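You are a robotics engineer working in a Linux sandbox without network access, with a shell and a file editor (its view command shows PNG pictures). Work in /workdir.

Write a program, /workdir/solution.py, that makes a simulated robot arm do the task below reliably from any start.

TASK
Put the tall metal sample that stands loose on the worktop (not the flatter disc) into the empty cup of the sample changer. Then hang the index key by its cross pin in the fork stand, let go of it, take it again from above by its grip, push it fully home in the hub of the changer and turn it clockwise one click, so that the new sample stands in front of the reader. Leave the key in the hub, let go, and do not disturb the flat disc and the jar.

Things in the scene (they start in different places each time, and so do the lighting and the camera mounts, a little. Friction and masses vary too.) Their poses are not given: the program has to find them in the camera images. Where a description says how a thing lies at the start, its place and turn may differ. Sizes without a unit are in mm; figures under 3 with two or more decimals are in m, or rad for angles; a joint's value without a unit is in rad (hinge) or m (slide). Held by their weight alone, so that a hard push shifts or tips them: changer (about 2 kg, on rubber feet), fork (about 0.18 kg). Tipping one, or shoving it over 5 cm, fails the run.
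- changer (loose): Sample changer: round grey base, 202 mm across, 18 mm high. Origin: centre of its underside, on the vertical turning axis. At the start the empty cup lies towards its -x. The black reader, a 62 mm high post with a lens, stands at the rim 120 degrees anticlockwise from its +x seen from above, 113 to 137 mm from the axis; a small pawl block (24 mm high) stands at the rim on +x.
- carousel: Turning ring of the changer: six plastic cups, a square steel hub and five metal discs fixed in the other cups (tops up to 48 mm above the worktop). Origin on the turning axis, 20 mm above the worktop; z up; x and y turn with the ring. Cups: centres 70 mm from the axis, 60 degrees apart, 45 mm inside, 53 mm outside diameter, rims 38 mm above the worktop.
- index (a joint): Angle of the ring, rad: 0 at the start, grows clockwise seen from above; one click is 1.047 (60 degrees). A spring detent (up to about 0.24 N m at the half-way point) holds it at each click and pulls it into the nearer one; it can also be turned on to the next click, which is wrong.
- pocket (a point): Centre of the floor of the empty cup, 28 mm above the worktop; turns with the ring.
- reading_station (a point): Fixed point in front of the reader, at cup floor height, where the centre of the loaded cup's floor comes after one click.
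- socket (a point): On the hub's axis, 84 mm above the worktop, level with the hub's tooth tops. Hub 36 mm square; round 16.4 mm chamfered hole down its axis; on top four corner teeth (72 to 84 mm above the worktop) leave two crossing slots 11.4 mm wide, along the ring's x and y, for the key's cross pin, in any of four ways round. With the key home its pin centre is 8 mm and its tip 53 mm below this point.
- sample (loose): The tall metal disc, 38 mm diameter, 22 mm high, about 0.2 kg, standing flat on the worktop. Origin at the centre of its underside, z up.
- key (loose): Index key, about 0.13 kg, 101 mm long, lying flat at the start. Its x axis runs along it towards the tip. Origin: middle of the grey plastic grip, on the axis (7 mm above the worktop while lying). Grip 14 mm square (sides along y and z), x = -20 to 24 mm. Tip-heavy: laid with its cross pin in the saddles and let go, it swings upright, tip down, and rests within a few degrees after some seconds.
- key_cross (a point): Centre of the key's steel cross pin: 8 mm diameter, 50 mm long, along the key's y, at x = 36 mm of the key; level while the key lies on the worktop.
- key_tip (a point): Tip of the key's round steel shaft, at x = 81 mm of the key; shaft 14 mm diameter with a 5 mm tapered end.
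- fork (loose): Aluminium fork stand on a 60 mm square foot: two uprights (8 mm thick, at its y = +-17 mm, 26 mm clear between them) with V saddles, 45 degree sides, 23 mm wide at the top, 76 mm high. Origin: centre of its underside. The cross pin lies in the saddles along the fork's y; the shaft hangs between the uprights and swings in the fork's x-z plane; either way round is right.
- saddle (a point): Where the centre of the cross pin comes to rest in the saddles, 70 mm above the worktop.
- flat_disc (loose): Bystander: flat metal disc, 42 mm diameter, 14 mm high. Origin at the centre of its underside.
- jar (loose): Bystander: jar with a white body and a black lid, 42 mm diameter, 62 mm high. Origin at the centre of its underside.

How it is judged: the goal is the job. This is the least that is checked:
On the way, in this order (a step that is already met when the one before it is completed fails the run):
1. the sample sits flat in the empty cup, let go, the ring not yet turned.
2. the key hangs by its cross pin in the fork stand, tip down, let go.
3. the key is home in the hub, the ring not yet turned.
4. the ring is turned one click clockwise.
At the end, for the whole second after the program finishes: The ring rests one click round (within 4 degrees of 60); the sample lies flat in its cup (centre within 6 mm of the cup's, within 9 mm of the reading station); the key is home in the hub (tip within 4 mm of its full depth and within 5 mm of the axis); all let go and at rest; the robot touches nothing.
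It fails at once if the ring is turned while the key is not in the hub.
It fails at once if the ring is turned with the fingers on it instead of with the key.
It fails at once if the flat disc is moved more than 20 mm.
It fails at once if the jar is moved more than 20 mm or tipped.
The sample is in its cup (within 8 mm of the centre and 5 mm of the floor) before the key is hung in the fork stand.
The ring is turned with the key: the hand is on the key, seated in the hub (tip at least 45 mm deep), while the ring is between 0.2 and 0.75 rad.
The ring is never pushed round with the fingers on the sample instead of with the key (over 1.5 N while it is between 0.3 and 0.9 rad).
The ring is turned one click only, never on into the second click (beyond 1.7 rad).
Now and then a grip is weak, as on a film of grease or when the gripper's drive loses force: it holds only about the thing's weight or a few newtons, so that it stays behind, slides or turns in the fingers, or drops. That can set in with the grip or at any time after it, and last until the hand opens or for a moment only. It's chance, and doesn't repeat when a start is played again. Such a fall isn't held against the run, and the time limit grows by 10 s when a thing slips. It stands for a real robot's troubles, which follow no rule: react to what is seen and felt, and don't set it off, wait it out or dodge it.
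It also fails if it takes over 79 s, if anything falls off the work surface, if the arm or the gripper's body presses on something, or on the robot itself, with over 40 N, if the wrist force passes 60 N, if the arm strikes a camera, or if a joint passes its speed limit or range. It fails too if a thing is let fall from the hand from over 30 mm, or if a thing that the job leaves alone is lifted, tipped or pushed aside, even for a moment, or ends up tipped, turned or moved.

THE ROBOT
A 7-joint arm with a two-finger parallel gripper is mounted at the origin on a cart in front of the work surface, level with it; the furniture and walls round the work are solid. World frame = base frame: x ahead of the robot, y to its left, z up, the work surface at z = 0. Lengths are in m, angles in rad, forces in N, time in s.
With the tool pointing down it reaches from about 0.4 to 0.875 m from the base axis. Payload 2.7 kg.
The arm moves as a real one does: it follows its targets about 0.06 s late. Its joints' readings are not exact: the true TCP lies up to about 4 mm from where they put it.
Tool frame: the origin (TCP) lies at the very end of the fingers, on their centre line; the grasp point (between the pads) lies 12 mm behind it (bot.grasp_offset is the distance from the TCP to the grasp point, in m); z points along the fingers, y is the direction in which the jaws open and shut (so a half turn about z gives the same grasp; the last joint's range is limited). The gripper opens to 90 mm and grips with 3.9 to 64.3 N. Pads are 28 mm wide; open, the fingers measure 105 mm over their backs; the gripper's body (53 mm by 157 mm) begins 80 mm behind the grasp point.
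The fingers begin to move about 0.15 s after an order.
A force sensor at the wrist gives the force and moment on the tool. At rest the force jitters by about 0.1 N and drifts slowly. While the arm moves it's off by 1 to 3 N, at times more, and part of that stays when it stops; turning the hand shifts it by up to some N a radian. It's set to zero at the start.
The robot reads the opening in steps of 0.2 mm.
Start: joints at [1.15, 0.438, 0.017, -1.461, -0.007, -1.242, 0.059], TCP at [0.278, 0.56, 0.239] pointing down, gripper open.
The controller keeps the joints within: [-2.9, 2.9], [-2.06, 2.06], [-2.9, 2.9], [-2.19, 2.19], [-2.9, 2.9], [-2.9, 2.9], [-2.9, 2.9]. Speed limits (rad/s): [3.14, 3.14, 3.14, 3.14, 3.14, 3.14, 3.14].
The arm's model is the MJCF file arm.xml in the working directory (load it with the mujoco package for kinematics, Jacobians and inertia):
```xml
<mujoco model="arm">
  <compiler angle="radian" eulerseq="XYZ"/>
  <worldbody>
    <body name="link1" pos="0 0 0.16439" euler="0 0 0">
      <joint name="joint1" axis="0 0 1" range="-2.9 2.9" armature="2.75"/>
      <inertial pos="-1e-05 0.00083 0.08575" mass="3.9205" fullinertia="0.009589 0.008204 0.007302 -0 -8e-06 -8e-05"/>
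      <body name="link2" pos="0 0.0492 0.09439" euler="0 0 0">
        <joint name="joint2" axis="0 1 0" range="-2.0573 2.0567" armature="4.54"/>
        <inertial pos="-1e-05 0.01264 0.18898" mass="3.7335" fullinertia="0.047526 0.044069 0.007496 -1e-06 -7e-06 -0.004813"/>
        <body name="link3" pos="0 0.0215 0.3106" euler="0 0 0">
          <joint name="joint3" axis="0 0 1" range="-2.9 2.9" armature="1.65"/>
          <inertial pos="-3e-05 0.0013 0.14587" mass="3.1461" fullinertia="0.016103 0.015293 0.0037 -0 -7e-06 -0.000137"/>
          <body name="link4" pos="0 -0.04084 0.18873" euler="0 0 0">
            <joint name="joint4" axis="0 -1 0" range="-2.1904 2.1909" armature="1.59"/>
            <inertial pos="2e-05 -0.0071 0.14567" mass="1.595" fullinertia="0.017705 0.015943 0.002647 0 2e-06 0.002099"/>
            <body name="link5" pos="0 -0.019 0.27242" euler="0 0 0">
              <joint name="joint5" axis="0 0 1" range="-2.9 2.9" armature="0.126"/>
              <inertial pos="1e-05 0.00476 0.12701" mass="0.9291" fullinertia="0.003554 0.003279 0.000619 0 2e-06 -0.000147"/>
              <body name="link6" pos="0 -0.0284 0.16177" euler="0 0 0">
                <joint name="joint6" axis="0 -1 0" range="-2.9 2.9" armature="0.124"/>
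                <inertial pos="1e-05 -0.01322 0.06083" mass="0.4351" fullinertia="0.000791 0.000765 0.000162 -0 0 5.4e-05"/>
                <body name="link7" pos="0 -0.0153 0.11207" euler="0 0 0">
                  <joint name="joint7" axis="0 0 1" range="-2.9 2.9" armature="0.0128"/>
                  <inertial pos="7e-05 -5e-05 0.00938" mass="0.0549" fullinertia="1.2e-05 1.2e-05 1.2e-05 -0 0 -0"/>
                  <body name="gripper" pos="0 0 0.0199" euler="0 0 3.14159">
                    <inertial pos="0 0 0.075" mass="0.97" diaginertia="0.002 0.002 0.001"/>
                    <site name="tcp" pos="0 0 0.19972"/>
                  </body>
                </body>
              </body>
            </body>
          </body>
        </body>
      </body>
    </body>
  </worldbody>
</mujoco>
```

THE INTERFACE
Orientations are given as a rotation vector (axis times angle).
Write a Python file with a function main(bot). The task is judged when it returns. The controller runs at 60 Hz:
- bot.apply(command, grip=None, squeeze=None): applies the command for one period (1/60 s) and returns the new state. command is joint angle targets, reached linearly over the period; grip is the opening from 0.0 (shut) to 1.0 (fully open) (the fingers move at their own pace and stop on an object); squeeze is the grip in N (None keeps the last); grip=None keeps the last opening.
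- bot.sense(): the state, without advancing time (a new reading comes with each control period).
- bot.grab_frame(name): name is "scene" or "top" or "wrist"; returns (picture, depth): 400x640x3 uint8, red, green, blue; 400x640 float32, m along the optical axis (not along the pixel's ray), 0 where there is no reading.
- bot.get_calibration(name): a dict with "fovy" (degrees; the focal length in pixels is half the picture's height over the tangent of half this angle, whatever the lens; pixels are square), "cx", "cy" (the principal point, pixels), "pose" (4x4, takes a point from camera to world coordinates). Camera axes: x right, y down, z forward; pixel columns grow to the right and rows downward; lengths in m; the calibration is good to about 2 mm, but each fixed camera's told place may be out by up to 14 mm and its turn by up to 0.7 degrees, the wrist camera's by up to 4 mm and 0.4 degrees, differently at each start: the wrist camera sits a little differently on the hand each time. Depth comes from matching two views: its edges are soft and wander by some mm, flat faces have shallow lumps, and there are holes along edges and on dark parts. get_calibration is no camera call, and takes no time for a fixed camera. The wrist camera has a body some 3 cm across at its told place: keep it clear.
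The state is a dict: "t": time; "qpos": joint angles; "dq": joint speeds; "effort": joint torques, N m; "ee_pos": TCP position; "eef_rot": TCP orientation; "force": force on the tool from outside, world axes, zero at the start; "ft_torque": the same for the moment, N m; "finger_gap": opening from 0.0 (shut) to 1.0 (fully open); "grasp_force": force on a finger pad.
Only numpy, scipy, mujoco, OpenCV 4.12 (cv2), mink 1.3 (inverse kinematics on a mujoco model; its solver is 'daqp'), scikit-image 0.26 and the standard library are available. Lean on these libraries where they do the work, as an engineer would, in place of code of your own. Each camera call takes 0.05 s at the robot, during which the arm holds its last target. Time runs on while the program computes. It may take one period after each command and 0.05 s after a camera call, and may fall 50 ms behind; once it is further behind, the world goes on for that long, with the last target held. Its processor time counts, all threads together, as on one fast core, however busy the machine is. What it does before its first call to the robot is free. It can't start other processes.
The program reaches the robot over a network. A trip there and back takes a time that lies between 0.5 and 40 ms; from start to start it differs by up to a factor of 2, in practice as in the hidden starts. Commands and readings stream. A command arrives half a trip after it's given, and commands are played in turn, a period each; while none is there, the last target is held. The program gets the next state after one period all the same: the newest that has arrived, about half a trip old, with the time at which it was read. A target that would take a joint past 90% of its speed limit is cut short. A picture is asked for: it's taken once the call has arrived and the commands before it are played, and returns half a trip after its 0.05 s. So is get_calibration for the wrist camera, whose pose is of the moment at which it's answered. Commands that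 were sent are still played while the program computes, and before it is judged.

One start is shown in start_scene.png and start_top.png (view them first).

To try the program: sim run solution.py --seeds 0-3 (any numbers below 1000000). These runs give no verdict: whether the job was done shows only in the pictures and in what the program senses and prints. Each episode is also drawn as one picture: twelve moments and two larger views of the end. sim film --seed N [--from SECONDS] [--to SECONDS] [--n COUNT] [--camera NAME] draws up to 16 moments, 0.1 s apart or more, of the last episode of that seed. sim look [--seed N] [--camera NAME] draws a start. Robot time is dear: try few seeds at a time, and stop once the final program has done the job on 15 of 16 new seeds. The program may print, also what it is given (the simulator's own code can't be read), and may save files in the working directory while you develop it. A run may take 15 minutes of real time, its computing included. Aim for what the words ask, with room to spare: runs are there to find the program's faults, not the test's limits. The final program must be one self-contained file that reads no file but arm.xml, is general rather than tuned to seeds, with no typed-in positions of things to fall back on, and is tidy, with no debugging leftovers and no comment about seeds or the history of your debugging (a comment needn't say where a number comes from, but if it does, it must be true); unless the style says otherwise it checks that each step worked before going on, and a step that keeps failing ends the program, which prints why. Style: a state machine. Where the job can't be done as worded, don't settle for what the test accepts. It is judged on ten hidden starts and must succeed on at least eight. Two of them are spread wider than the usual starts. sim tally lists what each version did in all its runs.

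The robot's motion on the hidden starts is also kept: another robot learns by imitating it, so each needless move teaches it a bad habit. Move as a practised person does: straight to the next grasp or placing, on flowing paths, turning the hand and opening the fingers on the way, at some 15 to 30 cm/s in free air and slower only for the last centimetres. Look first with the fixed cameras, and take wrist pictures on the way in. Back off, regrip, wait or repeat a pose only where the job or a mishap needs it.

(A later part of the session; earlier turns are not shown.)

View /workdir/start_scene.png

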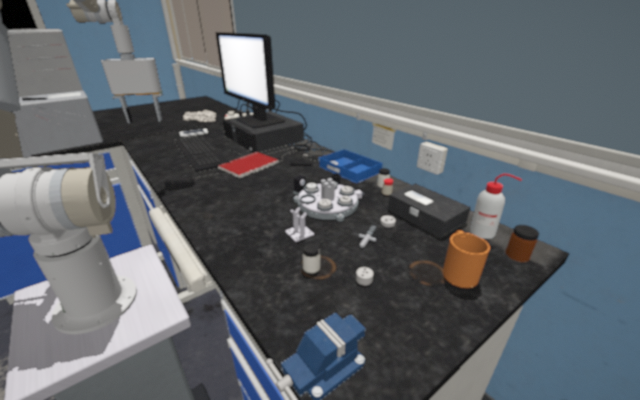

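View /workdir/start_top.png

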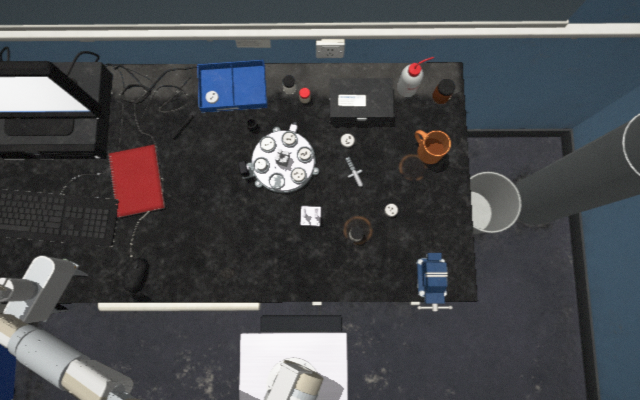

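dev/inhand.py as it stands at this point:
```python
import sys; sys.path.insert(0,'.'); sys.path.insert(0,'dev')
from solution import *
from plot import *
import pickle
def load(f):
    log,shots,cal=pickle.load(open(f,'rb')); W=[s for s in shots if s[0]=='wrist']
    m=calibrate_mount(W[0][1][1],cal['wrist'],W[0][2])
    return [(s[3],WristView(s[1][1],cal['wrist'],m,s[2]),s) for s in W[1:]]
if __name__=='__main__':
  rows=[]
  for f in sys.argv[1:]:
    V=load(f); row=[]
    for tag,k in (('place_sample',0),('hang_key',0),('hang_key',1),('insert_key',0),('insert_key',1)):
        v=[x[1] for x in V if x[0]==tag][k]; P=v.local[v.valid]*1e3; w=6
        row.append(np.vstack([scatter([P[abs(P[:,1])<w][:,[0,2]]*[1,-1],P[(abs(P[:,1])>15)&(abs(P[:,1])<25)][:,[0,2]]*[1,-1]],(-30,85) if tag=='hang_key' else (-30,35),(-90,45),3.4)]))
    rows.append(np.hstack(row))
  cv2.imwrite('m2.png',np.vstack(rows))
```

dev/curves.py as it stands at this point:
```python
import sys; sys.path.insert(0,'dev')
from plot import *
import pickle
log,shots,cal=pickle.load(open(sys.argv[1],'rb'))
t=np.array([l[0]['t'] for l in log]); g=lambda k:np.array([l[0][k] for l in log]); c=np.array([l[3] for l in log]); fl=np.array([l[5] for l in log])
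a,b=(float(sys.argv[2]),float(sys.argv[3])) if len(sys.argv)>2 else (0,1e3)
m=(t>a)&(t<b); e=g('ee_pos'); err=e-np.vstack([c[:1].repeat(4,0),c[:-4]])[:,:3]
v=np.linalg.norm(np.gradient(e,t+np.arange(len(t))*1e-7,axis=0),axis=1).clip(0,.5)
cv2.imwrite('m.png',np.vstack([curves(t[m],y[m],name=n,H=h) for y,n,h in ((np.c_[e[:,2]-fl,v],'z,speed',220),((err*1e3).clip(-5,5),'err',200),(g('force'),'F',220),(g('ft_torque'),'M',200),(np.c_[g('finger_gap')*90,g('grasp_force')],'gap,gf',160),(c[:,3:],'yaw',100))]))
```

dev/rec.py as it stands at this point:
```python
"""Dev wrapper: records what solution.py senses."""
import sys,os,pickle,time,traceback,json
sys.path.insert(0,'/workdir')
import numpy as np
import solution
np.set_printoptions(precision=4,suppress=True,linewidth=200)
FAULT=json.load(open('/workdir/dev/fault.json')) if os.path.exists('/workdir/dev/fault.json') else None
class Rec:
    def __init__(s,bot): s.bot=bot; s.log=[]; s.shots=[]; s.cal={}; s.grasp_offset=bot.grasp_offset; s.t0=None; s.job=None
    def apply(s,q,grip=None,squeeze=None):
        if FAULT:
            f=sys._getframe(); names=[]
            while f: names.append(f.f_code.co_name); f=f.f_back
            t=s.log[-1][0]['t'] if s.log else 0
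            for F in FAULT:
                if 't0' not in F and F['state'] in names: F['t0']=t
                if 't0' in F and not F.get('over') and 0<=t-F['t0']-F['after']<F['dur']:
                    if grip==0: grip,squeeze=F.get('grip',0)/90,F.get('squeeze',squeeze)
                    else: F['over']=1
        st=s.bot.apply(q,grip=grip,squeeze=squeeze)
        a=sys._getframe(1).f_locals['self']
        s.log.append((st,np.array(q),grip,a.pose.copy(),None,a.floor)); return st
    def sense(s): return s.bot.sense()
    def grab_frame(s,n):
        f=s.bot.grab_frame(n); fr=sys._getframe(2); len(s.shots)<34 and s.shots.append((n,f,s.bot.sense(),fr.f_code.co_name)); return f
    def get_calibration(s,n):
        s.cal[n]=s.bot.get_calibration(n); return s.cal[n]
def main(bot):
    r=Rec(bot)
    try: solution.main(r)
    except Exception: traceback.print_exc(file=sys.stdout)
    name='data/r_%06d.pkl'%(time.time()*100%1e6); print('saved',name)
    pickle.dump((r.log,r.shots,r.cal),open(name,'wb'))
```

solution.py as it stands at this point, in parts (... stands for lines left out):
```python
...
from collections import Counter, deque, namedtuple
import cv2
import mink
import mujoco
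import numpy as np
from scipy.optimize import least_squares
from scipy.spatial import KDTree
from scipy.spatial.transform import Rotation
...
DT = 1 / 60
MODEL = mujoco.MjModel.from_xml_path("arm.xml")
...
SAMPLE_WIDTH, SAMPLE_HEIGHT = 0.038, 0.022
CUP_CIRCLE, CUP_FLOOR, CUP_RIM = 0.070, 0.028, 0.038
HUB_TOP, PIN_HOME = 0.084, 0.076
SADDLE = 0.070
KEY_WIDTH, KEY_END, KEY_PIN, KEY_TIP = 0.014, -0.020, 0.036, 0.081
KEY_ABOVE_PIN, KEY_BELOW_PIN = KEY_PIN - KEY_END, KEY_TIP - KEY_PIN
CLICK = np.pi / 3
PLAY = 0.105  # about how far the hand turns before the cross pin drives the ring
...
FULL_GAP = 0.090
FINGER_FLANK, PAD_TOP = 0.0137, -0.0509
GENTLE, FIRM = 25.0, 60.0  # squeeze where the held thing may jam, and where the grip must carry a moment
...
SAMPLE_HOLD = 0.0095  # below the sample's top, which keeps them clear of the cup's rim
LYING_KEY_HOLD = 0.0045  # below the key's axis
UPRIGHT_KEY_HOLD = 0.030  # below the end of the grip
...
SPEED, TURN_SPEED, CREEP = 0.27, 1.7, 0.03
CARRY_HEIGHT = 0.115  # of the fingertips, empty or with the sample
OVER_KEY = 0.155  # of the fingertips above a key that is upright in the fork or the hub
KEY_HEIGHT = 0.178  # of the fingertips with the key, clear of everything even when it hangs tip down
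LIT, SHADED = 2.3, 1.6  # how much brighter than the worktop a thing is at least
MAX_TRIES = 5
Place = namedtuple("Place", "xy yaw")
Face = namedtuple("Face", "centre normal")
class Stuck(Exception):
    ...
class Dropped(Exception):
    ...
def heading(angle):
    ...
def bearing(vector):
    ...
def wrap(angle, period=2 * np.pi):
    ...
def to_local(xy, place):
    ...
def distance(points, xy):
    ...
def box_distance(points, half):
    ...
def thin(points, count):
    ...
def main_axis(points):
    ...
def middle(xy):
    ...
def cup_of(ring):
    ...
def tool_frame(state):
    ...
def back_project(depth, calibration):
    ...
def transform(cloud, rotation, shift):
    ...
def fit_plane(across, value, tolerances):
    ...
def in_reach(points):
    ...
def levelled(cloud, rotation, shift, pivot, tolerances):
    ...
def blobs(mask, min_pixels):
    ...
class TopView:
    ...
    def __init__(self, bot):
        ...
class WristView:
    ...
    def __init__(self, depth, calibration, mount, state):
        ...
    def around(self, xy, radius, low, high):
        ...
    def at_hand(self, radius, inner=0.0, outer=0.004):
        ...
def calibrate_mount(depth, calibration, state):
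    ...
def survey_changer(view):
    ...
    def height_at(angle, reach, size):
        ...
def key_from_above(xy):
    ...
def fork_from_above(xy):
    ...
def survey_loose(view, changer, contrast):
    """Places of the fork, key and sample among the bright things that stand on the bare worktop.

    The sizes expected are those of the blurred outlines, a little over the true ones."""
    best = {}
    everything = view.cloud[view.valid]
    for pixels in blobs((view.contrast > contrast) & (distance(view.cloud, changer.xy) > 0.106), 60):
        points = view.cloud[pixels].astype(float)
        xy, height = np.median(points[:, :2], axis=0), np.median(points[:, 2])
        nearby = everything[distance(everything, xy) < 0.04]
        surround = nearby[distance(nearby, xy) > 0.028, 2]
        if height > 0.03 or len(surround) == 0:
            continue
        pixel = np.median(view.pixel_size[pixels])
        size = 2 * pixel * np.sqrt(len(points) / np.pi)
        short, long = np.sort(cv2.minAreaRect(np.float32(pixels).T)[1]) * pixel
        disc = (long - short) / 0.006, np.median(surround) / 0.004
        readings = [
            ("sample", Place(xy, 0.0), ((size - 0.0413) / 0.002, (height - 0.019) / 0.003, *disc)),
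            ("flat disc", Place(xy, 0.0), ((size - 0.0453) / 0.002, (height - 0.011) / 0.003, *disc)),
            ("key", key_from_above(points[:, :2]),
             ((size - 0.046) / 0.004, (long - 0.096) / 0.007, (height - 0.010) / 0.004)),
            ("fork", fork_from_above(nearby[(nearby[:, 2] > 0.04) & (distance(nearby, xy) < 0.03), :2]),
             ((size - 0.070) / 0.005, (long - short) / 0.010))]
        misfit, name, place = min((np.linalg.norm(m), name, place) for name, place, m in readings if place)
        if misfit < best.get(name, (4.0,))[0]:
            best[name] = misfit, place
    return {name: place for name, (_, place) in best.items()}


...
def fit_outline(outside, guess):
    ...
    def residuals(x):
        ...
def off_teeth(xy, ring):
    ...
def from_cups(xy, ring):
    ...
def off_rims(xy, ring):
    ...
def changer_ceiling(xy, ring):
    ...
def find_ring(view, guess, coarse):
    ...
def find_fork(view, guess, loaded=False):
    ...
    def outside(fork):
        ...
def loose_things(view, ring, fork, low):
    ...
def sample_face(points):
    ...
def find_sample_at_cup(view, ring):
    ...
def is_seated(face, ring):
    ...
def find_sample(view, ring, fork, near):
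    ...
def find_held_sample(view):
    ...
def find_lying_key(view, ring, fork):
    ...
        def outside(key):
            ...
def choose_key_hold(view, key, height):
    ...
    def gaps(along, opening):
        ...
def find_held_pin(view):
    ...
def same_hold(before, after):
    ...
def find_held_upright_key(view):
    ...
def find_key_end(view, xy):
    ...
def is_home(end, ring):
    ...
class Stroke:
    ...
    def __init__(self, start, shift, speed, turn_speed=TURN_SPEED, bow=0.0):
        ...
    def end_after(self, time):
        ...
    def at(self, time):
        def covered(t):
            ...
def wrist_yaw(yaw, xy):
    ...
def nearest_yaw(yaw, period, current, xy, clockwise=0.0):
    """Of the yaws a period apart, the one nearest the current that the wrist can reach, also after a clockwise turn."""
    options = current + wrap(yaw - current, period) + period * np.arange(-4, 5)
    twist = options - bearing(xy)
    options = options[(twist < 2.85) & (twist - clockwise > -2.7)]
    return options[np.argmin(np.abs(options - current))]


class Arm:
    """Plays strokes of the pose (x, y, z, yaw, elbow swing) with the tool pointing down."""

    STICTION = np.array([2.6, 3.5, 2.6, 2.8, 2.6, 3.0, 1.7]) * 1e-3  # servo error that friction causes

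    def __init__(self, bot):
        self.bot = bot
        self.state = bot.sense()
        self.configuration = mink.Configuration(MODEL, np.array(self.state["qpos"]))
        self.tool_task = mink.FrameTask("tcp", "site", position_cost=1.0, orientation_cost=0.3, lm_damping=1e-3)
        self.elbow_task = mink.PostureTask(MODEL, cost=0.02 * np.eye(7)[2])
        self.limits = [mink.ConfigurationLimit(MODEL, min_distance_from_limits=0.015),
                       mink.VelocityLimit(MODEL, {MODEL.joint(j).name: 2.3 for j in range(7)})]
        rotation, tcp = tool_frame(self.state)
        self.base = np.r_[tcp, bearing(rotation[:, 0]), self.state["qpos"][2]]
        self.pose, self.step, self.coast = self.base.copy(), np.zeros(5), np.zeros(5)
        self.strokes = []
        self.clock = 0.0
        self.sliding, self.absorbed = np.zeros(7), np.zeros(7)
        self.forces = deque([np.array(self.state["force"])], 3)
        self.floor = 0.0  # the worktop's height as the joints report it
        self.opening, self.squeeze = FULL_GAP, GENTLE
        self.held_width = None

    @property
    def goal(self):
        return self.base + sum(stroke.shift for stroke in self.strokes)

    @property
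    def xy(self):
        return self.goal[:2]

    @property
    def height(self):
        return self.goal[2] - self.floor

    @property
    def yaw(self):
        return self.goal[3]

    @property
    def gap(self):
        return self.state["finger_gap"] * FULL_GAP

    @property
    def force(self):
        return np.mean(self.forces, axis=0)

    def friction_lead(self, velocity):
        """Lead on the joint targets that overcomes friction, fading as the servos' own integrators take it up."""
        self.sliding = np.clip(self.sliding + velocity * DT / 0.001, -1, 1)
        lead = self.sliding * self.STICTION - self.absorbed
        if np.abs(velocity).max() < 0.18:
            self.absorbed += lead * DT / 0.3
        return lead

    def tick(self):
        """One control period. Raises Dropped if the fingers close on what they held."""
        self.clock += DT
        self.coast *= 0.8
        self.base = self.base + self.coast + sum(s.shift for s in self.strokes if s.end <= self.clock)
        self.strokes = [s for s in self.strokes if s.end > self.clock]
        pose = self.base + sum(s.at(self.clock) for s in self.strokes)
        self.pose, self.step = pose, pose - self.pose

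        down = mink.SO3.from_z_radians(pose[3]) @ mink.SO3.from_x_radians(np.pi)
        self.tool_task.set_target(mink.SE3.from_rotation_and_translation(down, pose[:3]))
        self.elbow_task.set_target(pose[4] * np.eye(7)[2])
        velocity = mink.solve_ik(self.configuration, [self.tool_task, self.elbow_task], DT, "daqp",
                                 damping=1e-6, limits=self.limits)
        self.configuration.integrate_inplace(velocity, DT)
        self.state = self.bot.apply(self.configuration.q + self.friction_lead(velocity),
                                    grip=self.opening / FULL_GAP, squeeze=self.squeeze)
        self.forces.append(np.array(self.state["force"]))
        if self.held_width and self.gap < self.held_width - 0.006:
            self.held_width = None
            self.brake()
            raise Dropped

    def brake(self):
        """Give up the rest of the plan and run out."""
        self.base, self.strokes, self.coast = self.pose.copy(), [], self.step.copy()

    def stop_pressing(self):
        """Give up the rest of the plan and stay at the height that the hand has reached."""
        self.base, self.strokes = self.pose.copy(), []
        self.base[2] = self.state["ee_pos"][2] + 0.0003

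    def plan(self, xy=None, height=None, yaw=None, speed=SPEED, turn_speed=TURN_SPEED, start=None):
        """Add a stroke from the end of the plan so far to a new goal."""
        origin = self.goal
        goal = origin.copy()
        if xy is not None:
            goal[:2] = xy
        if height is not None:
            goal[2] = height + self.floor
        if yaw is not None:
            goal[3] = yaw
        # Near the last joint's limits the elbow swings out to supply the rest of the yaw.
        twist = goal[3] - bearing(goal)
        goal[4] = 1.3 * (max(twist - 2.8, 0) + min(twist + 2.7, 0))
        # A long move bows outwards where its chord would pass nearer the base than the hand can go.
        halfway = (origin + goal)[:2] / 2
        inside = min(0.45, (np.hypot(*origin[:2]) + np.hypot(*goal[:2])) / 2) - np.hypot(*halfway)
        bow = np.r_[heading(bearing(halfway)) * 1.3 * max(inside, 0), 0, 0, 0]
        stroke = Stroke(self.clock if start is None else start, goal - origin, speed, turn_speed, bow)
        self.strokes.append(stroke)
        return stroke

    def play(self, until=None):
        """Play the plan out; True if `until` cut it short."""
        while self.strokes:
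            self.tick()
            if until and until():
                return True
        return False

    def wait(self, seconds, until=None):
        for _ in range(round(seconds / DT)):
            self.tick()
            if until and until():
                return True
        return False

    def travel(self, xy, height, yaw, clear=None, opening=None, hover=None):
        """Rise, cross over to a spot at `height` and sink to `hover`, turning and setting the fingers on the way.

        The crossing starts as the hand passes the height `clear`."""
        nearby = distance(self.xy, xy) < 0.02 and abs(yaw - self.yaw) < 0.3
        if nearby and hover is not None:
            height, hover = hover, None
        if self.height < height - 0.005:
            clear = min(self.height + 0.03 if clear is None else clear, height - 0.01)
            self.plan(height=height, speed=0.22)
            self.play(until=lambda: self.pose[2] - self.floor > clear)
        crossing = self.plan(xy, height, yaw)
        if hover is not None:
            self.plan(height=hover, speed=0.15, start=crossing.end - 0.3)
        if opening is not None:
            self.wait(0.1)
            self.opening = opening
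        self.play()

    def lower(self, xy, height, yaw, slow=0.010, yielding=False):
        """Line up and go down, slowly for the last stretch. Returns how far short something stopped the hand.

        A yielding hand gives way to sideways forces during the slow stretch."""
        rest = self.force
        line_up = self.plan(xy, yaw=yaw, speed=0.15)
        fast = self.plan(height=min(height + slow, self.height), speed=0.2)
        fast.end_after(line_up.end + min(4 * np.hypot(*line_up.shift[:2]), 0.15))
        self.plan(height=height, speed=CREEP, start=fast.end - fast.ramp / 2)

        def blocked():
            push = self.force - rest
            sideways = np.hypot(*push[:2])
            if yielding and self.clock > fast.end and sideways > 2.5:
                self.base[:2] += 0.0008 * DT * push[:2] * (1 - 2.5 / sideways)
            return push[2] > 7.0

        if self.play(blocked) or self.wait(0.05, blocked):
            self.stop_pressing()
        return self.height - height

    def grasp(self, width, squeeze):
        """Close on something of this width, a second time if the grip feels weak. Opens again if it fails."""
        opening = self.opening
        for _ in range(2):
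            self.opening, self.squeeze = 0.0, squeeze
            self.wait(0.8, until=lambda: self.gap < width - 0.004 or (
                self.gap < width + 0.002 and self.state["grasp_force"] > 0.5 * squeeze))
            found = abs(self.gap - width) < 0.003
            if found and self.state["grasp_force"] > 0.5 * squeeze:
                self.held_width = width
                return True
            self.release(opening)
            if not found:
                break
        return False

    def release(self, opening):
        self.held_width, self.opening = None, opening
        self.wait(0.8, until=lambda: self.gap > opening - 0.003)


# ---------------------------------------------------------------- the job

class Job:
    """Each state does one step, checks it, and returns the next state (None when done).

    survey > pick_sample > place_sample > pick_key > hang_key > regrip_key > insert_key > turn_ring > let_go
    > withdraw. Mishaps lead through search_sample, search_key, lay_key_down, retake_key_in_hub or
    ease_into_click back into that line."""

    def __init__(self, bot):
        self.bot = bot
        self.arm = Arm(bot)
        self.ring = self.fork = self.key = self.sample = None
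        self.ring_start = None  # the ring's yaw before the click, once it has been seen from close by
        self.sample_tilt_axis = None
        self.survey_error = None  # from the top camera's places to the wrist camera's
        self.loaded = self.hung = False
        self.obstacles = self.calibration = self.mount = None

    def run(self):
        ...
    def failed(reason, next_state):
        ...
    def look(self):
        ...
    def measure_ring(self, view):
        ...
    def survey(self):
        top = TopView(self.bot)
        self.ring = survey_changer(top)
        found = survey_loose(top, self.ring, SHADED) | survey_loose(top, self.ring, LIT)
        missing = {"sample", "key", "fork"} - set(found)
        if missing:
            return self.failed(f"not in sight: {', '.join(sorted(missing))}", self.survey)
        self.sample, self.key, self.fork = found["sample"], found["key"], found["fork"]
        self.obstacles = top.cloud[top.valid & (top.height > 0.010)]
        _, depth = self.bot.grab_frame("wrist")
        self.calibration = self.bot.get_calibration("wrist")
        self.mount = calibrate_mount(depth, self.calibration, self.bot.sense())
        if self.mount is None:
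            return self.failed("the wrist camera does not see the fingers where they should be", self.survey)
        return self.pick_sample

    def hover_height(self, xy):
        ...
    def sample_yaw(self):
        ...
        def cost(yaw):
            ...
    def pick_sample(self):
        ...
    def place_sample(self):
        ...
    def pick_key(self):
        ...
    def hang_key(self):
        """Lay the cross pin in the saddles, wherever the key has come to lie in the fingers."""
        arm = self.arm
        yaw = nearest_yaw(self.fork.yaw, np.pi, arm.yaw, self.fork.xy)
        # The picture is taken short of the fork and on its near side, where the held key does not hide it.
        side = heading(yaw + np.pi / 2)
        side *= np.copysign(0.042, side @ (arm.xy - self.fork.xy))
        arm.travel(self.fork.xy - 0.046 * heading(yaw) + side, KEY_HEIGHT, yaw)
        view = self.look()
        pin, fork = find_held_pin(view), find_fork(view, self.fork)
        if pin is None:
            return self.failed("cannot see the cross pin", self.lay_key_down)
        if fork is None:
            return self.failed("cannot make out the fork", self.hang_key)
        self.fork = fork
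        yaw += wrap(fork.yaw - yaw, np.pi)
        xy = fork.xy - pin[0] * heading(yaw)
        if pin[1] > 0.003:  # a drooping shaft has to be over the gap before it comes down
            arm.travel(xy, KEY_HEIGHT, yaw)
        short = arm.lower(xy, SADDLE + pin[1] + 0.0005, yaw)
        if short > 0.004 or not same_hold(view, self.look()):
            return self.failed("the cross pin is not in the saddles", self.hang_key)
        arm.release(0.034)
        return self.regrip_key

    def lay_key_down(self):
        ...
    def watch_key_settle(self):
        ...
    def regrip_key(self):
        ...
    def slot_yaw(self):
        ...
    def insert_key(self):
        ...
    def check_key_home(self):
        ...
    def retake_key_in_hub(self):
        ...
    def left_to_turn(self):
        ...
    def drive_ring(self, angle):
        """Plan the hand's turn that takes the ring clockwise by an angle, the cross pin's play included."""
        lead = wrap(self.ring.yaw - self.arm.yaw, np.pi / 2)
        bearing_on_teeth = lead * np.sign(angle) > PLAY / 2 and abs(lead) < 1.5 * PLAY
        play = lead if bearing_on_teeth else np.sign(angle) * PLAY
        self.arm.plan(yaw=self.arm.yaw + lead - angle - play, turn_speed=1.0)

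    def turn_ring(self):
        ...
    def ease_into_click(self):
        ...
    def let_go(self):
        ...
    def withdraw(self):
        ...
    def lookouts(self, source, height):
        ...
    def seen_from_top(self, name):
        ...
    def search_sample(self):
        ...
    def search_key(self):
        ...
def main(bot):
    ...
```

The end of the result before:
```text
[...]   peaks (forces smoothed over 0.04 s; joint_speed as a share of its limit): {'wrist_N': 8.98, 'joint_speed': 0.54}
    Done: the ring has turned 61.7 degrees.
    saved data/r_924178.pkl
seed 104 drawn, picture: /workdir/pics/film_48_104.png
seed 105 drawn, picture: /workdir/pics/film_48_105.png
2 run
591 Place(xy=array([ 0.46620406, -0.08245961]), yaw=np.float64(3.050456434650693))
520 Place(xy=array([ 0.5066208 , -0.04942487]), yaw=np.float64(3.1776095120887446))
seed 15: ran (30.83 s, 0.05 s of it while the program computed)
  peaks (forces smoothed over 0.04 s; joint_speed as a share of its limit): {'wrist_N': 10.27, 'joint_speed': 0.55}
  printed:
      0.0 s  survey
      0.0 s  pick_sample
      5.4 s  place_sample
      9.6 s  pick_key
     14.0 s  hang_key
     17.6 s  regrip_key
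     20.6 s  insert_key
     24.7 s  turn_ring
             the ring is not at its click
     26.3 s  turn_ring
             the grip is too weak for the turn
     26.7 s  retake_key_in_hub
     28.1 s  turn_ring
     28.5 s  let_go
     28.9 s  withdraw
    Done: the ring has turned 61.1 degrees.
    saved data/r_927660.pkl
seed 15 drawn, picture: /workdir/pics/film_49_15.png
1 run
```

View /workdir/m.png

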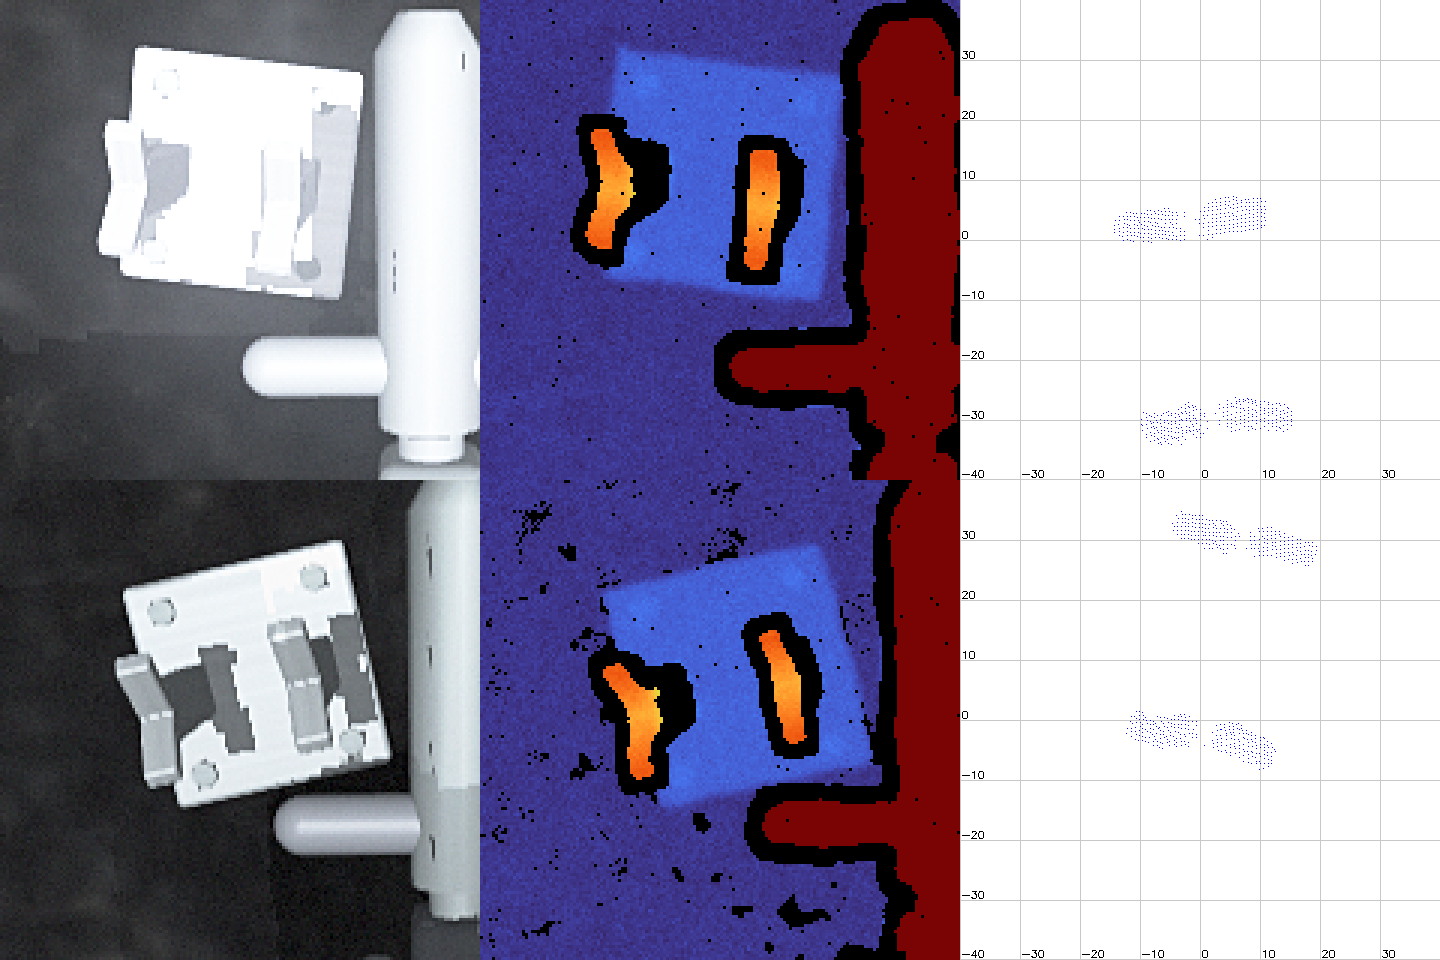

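```bash
cd /workdir; cat > dev/t_fork.py <<'E'
import sys,glob,pickle; sys.path.insert(0,'/workdir'); sys.path.insert(0,'/workdir/dev')
from inhand import *
np.set_printoptions(precision=1,suppress=True); E=[]
for f in sorted(glob.glob('data/old/r_*')+glob.glob('data/r_*')):
    log,shots,cal=pickle.load(open(f,'rb'))
    class B:
        def grab_frame(s,n): return shots[0][1]
        def get_calibration(s,n): return cal[n]
    top=TopView(B()); ring=survey_changer(top); o=survey_loose(top,ring,LIT); V=load(f); G=lambda t:[x[1] for x in V if x[0]==t]
    off=find_sample(G('pick_sample')[0],ring,o['fork'],o['sample'].xy).centre[:2]-o['sample'].xy
    fk=find_fork(G('hang_key')[0],Place(o['fork'].xy+off,0))
    if fk: E.append(np.r_[(fk.xy-o['fork'].xy-off)*1e3,np.degrees(wrap(fk.yaw-o['fork'].yaw,np.pi))])
E=np.array(E); print(len(E),E.mean(0),E.std(0),abs(E).max(0))
E
python dev/t_fork.py; python - <<'E'
s=open('solution.py').read()
def rep(a,b):
    global s
    assert a in s,a; s=s.replace(a,b)
rep('''        readings = [
''','''        fork = fork_from_above(nearby[(nearby[:, 2] > 0.04) & (distance(nearby, xy) < 0.03), :2])
        readings = [
''')
rep('''            ("fork", fork_from_above(nearby[(nearby[:, 2] > 0.04) & (distance(nearby, xy) < 0.03), :2]),
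             ((size''','''            ("fork", fork and Place(middle(points[:, :2]), fork.yaw), ((size''')
rep("np.copysign(0.042, side","np.copysign(self.fork_offset, side")
rep('''        if fork is None:
            return self.failed("cannot make out the fork"''','''        if fork is None:
            self.fork_offset += 0.015
            return self.failed("cannot make out the fork"''')
rep("        self.sample_tilt_axis = None\n","        self.sample_tilt_axis = None\n        self.fork_offset = 0.042  # how far to its side the hand looks at the fork\n")
open('solution.py','w').write(s)
E
python dev/t_fork.py
echo '[{"state":"insert_key","after":2.2,"dur":1.0,"squeeze":3.9},{"state":"turn_ring","after":0.35,"dur":9,"squeeze":5}]' > dev/fault.json; sim run dev/rec.py --seeds 16; rm dev/fault.json
```

```text
12 [-2.6 -0.3 -0.9] [2.3 1.7 4.9] [ 7.4  3.1 11.4]
12 [-0.4  0.4 -0.9] [1.3 1.  4.9] [ 2.3  2.3 11.4]
seed 16: ran (33.2 s, 0.11 s of it while the program computed)
  peaks (forces smoothed over 0.04 s; joint_speed as a share of its limit): {'wrist_N': 8.37, 'joint_speed': 0.56}
  printed:
      0.0 s  survey
      0.0 s  pick_sample
      5.3 s  place_sample
      9.1 s  pick_key
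     13.3 s  hang_key
     16.4 s  regrip_key
     19.6 s  insert_key
     24.0 s  turn_ring
             the key is prising the fingers open
     24.9 s  ease_into_click
     26.3 s  let_go
             the ring does not rest one click round
     26.6 s  retake_key_in_hub
     27.8 s  turn_ring
             the ring is not at its click
     29.4 s  turn_ring
             the ring is not at its click
     29.9 s  turn_ring
             the ring is not at its click
     30.4 s  turn_ring
     30.9 s  let_go
     31.3 s  withdraw
    Done: the ring has turned 61.0 degrees.
    saved data/r_933746.pkl
seed 16 drawn, picture: /workdir/pics/film_50_16.png
1 run
```

```bash
cd /workdir; python dev/curves.py data/r_933746.pkl 27 32; python - <<'E'
import sys,glob; sys.path.insert(0,'/workdir'); sys.path.insert(0,'/workdir/dev')
from inhand import *
for f in sorted(glob.glob('data/r_*')):
    V=load(f); ring=None; print(f)
    for tag,v,s in V:
        R,t=tool_frame(s[2]); y=bearing(R[:,0])
        if tag in('insert_key','check_key_home','turn_ring','retake_key_in_hub','let_go','ease_into_click'):
            r=find_ring(v,ring if ring else Place(t[:2],y),False)
            if r:
                if ring is None: y0=r.yaw
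                ring=r; print('  %.2f %s ring %.1f lead %.1f'%(s[2]['t'],tag,np.degrees(y0-r.yaw),np.degrees(wrap(r.yaw-y,np.pi/2))),(t[:2]-r.xy).round(4)*1e3)
E
```

View /workdir/m.png

```text
data/r_923925.pkl
  22.93 insert_key ring 0.0 lead 0.3 [-1.1 -0.6]
  25.31 check_key_home ring -0.1 lead 0.1 [0. 1.]
  26.95 turn_ring ring 61.4 lead 4.7 [0.8 0.6]
  27.35 let_go ring 61.2 lead 4.9 [0.6 0.6]
data/r_924178.pkl
  22.95 insert_key ring 0.0 lead 0.2 [-0.4  0.9]
  25.32 check_key_home ring 0.0 lead 0.0 [-0.5  1.2]
  26.96 turn_ring ring 61.9 lead 4.1 [0.1 0.4]
  27.36 let_go ring 61.9 lead 4.2 [-0.7  0.4]
data/r_927660.pkl
  22.35 insert_key ring 0.0 lead -0.3 [-0.6  0.5]
  24.73 check_key_home ring -0.2 lead 0.2 [-0.2  0.1]
  26.36 turn_ring ring 55.5 lead 10.3 [-0.  -0.4]
  27.06 retake_key_in_hub ring 55.5 lead 10.3 [-0.3 -0.7]
  28.59 turn_ring ring 60.5 lead 5.4 [ 0.5 -0.2]
  29.00 let_go ring 60.9 lead 5.1 [ 0.5 -0.3]
data/r_933746.pkl
  21.66 insert_key ring 0.0 lead -0.5 [-1.1  3.6]
  24.05 check_key_home ring -0.0 lead -0.2 [ 0.5 -0.8]
  25.15 ease_into_click ring 14.5 lead 23.8 [ 0.7 -0.9]
  26.69 let_go ring -0.6 lead -5.3 [-0.2 -0.9]
  26.76 retake_key_in_hub ring -0.6 lead -5.3 [-0.1 -0.8]
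  29.45 turn_ring ring 56.9 lead 9.0 [-0.2 -0.2]
  29.93 turn_ring ring 56.8 lead 9.1 [-0.1 -0.2]
  30.43 turn_ring ring 56.8 lead 9.1 [ 0.1 -0.2]
  30.91 turn_ring ring 60.8 lead 5.2 [ 0.1 -0.2]
  31.31 let_go ring 60.8 lead 5.1 [-0.  -0.2]
```

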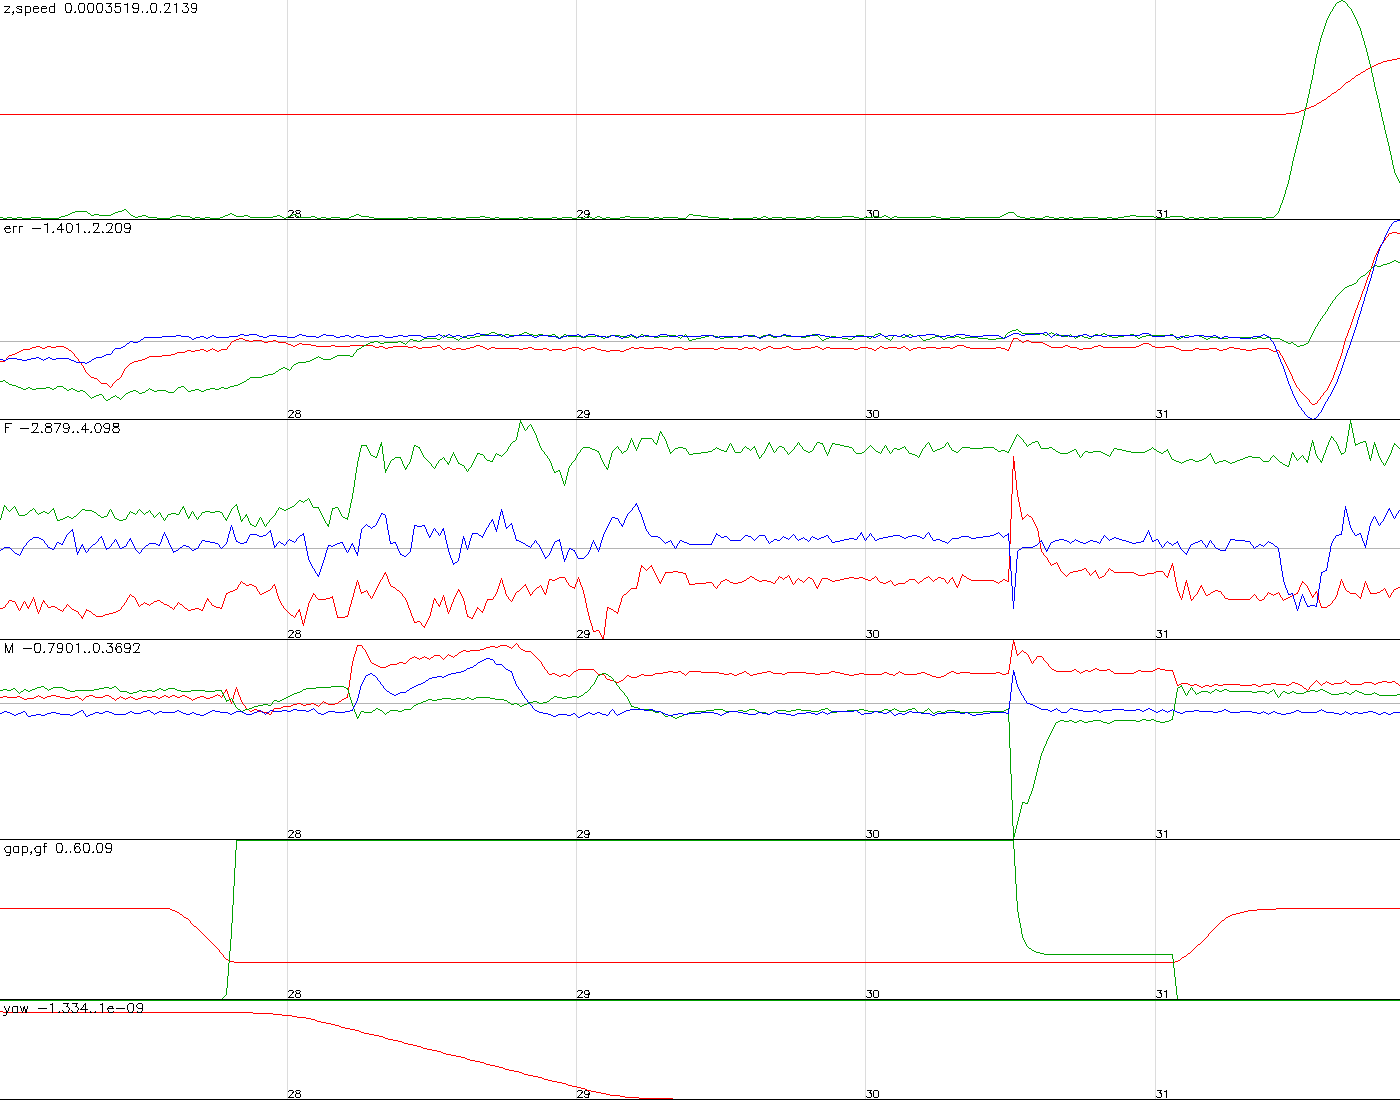

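```bash
cd /workdir; python - <<'E'
s=open('solution.py').read()
a='''        bearing_on_teeth = lead * np.sign(angle) > PLAY / 2 and abs(lead) < 1.5 * PLAY
'''
assert a in s
s=s.replace(a,'''        bearing_on_teeth = PLAY / 2 < lead * np.sign(angle) < 2.5 * PLAY  # more means the jaws are prised open
''')
open('solution.py','w').write(s)
E
md5sum solution.py; sim run solution.py --seeds 200-207 | tee dev/final2.txt | grep -vE '^ +[0-9.]+ s  |printed'
```

```text
41346aa0fe70077f31cf0955b070d688  solution.py
seed 200: ran (28.98 s, 0.07 s of it while the program computed)
  peaks (forces smoothed over 0.04 s; joint_speed as a share of its limit): {'wrist_N': 7.5, 'joint_speed': 0.66}
    Done: the ring has turned 62.0 degrees.
seed 201: ran (28.87 s, 0.06 s of it while the program computed)
  peaks (forces smoothed over 0.04 s; joint_speed as a share of its limit): {'wrist_N': 9.03, 'joint_speed': 0.54}
    Done: the ring has turned 61.0 degrees.
seed 202: ran (28.74 s, 0.07 s of it while the program computed)
  peaks (forces smoothed over 0.04 s; joint_speed as a share of its limit): {'wrist_N': 10.76, 'joint_speed': 0.58}
    Done: the ring has turned 62.2 degrees.
seed 203: ran (29.3 s, 0.07 s of it while the program computed)
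  peaks (forces smoothed over 0.04 s; joint_speed as a share of its limit): {'wrist_N': 8.5, 'joint_speed': 0.55}
    Done: the ring has turned 59.6 degrees.
seed 204: ran (28.23 s, 0.05 s of it while the program computed)
  peaks (forces smoothed over 0.04 s; joint_speed as a share of its limit): {'wrist_N': 8.86, 'joint_speed': 0.62}
    Done: the ring has turned 59.8 degrees.
seed 205: ran (28.88 s, 0.06 s of it while the program computed)
  peaks (forces smoothed over 0.04 s; joint_speed as a share of its limit): {'wrist_N': 8.59, 'joint_speed': 0.56}
    Done: the ring has turned 59.1 degrees.
seed 206: ran (27.29 s, 0.05 s of it while the program computed)
  peaks (forces smoothed over 0.04 s; joint_speed as a share of its limit): {'wrist_N': 9.15, 'joint_speed': 0.55}
    Done: the ring has turned 61.7 degrees.
seed 207: ran (28.0 s, 0.07 s of it while the program computed)
  peaks (forces smoothed over 0.04 s; joint_speed as a share of its limit): {'wrist_N': 8.89, 'joint_speed': 0.55}
    Done: the ring has turned 60.7 degrees.
seed 200 drawn, picture: /workdir/pics/film_58_200.png
seed 201 drawn, picture: /workdir/pics/film_58_201.png
seed 202 drawn, picture: /workdir/pics/film_58_202.png
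seed 203 drawn, picture: /workdir/pics/film_58_203.png
seed 204 drawn, picture: /workdir/pics/film_58_204.png
seed 205 drawn, picture: /workdir/pics/film_58_205.png
seed 206 drawn, picture: /workdir/pics/film_58_206.png
seed 207 drawn, picture: /workdir/pics/film_58_207.png
8 run
```

```bash
cd /workdir; sim run solution.py --seeds 208-215 | tee dev/final3.txt | grep -vE '^ +[0-9.]+ s  |printed|drawn'; python - <<'E'
import cv2,glob,numpy as np
T=[];D=[]
for s in range(200,216):
    im=cv2.imread(sorted(glob.glob(f'pics/film_*_{s}.png'))[-1]); T.append(cv2.resize(im[675:1060,60:540],None,fx=.75,fy=.75,interpolation=cv2.INTER_AREA))
    a,b=im[70:225,90:300],im[520:675,990:1200]; D.append(cv2.resize(np.dstack([a[...,1],a[...,1],b[...,1]]),None,fx=1.8,fy=1.8))
for n,X in (('m',T),('m2',D)): cv2.imwrite(n+'.png',np.vstack([np.hstack(X[i:i+4]) for i in range(0,16,4)]))
E
```

View /workdir/m.png

View /workdir/m2.png

```text
seed 208: ran (28.73 s, 0.06 s of it while the program computed)
  peaks (forces smoothed over 0.04 s; joint_speed as a share of its limit): {'wrist_N': 9.11, 'joint_speed': 0.62}
    Done: the ring has turned 61.6 degrees.
seed 209: ran (27.43 s, 0.06 s of it while the program computed)
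  peaks (forces smoothed over 0.04 s; joint_speed as a share of its limit): {'wrist_N': 8.72, 'joint_speed': 0.54}
             the ring is not at its click
    Done: the ring has turned 58.6 degrees.
seed 210: ran (27.99 s, 0.07 s of it while the program computed)
  peaks (forces smoothed over 0.04 s; joint_speed as a share of its limit): {'wrist_N': 10.32, 'joint_speed': 0.54}
    Done: the ring has turned 59.6 degrees.
seed 211: ran (27.47 s, 0.07 s of it while the program computed)
  peaks (forces smoothed over 0.04 s; joint_speed as a share of its limit): {'wrist_N': 5.03, 'joint_speed': 0.55}
    Done: the ring has turned 59.7 degrees.
seed 212: ran (30.38 s, 0.05 s of it while the program computed)
  peaks (forces smoothed over 0.04 s; joint_speed as a share of its limit): {'wrist_N': 8.42, 'joint_speed': 0.54}
    Done: the ring has turned 58.8 degrees.
seed 213: ran (28.57 s, 0.06 s of it while the program computed)
  peaks (forces smoothed over 0.04 s; joint_speed as a share of its limit): {'wrist_N': 7.45, 'joint_speed': 0.56}
    Done: the ring has turned 59.4 degrees.
seed 214: ran (26.02 s, 0.05 s of it while the program computed)
  peaks (forces smoothed over 0.04 s; joint_speed as a share of its limit): {'wrist_N': 9.15, 'joint_speed': 0.56}
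    Done: the ring has turned 60.4 degrees.
seed 215: ran (27.44 s, 0.06 s of it while the program computed)
  peaks (forces smoothed over 0.04 s; joint_speed as a share of its limit): {'wrist_N': 10.48, 'joint_speed': 0.61}
    Done: the ring has turned 59.5 degrees.
8 run
```

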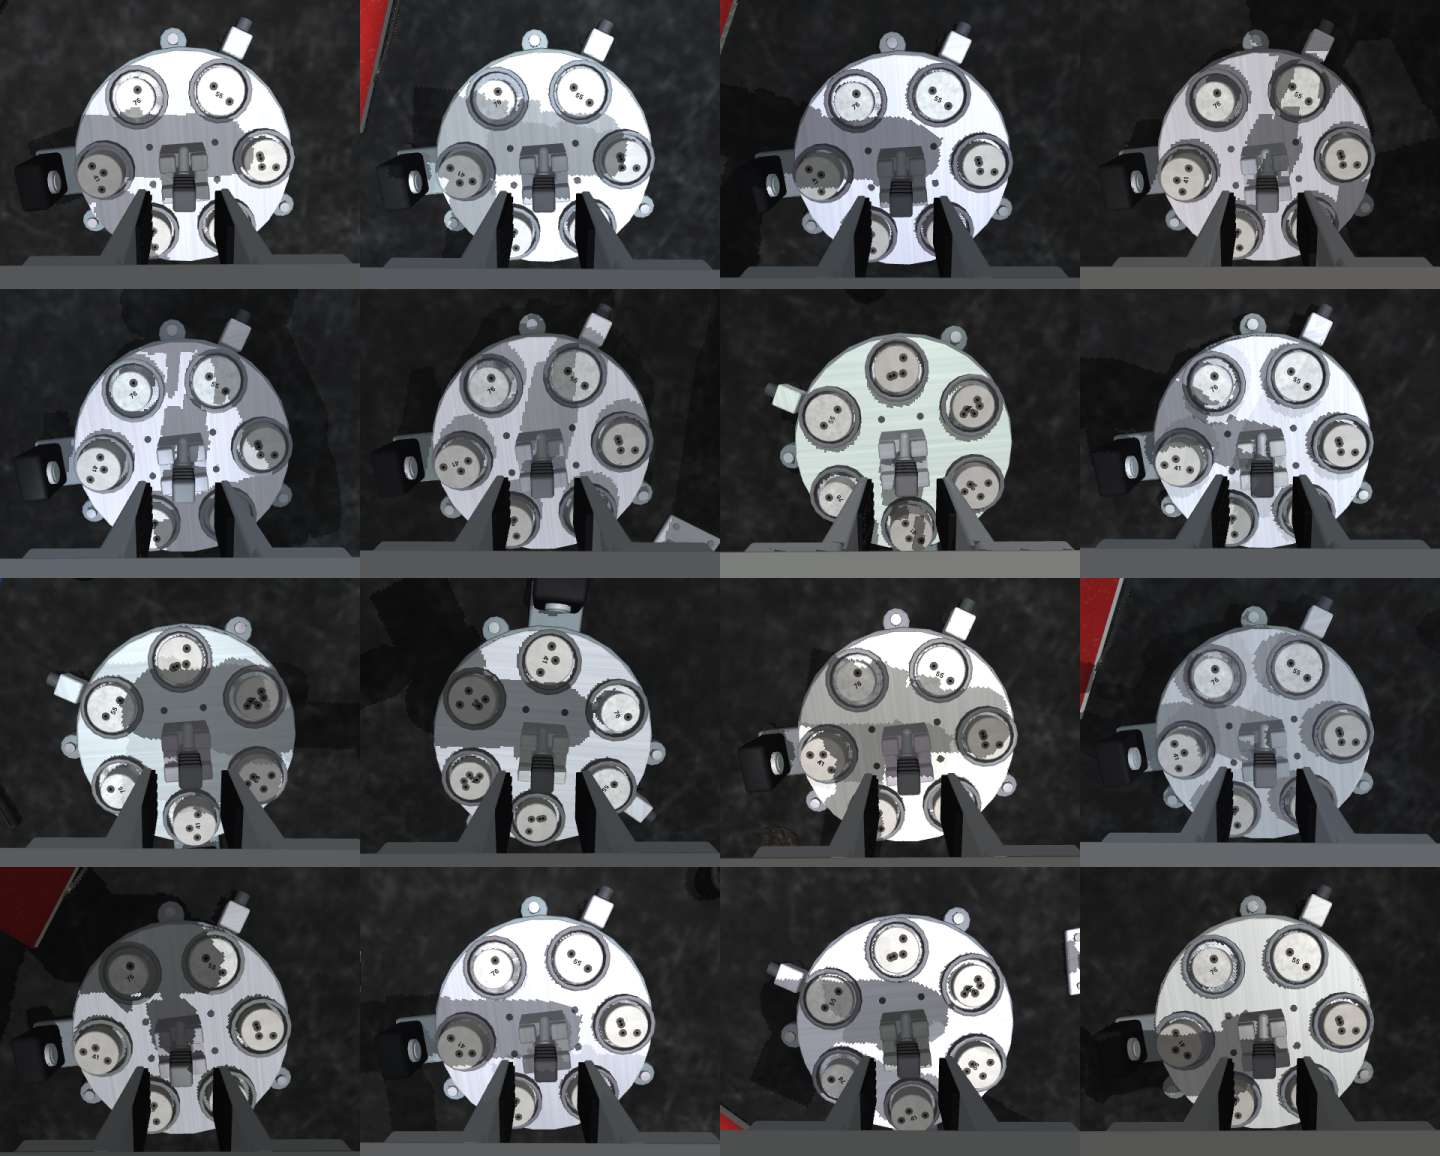

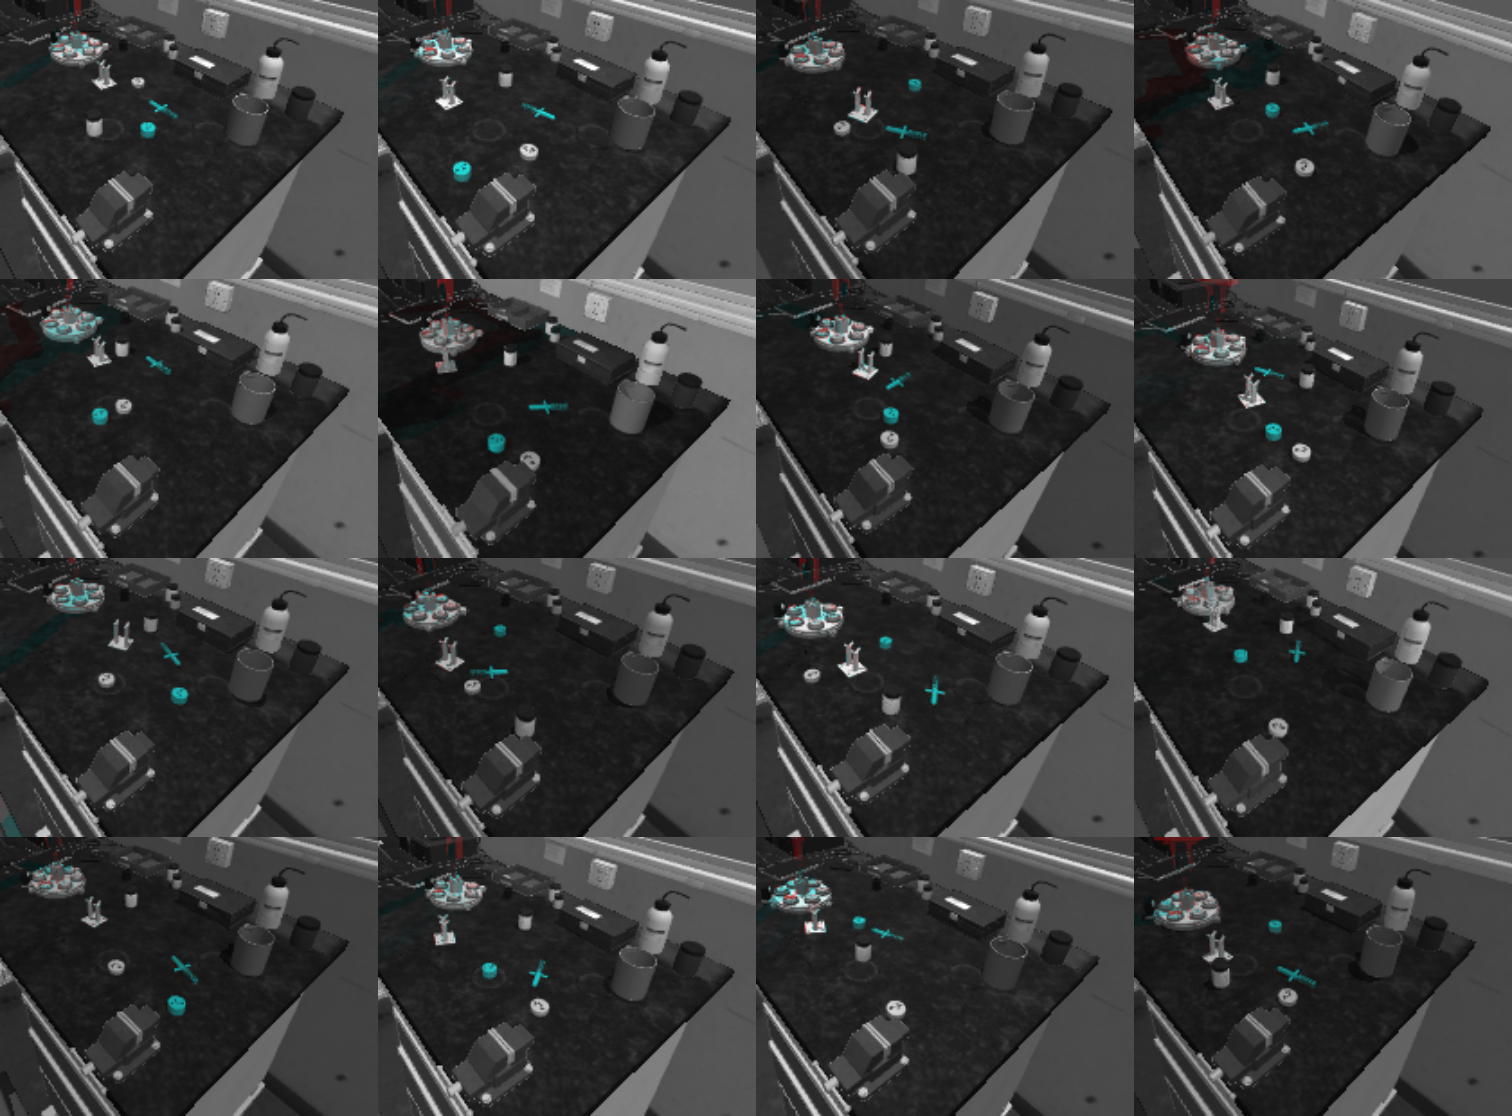

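```bash
cd /workdir; md5sum solution.py; sim tally | tail -25; grep -niE 'seed|debug|pickle|open\(' solution.py; rm -rf data m*.png __pycache__ dev/__pycache__; ls; wc -l solution.py
```

```text
41346aa0fe70077f31cf0955b070d688  solution.py
version 1, dev/probe0.py: 4 runs, on seeds 0-3; peak wrist force 0 N, highest fall 0 mm, largest shift of a thing to be left alone 0 mm
version 2, dev/probe0.py: 16 runs, on seeds 4-19; peak wrist force 0 N, highest fall 0 mm, largest shift of a thing to be left alone 0 mm
version 3, dev/probe1.py: 2 runs, on seeds 0-1; peak wrist force 2 N, highest fall 0 mm, largest shift of a thing to be left alone 0 mm
version 4, dev/rec.py: 1 runs, on seeds 0; peak wrist force 19 N, highest fall 3 mm, largest shift of a thing to be left alone 0 mm
version 5, dev/rec.py: 3 runs, on seeds 1-3; peak wrist force 20 N, highest fall 4 mm, largest shift of a thing to be left alone 0 mm
version 6, dev/rec.py: 4 runs, on seeds 4-7; peak wrist force 8 N, highest fall 4 mm, largest shift of a thing to be left alone 0 mm
version 7, dev/rec.py: 14 runs, on seeds 8-16,103-105; peak wrist force 14 N, highest fall 104 mm, largest shift of a thing to be left alone 0 mm
version 8, solution.py: 6 runs, on seeds 100-105; peak wrist force 13 N, highest fall 4 mm, largest shift of a thing to be left alone 0 mm
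version 9, solution.py as it stands: 16 runs, on seeds 200-215; peak wrist force 11 N, highest fall 4 mm, largest shift of a thing to be left alone 0 mm
arm.xml
dev
pics
solution.py
start_scene.png
start_top.png
1121 solution.py
```

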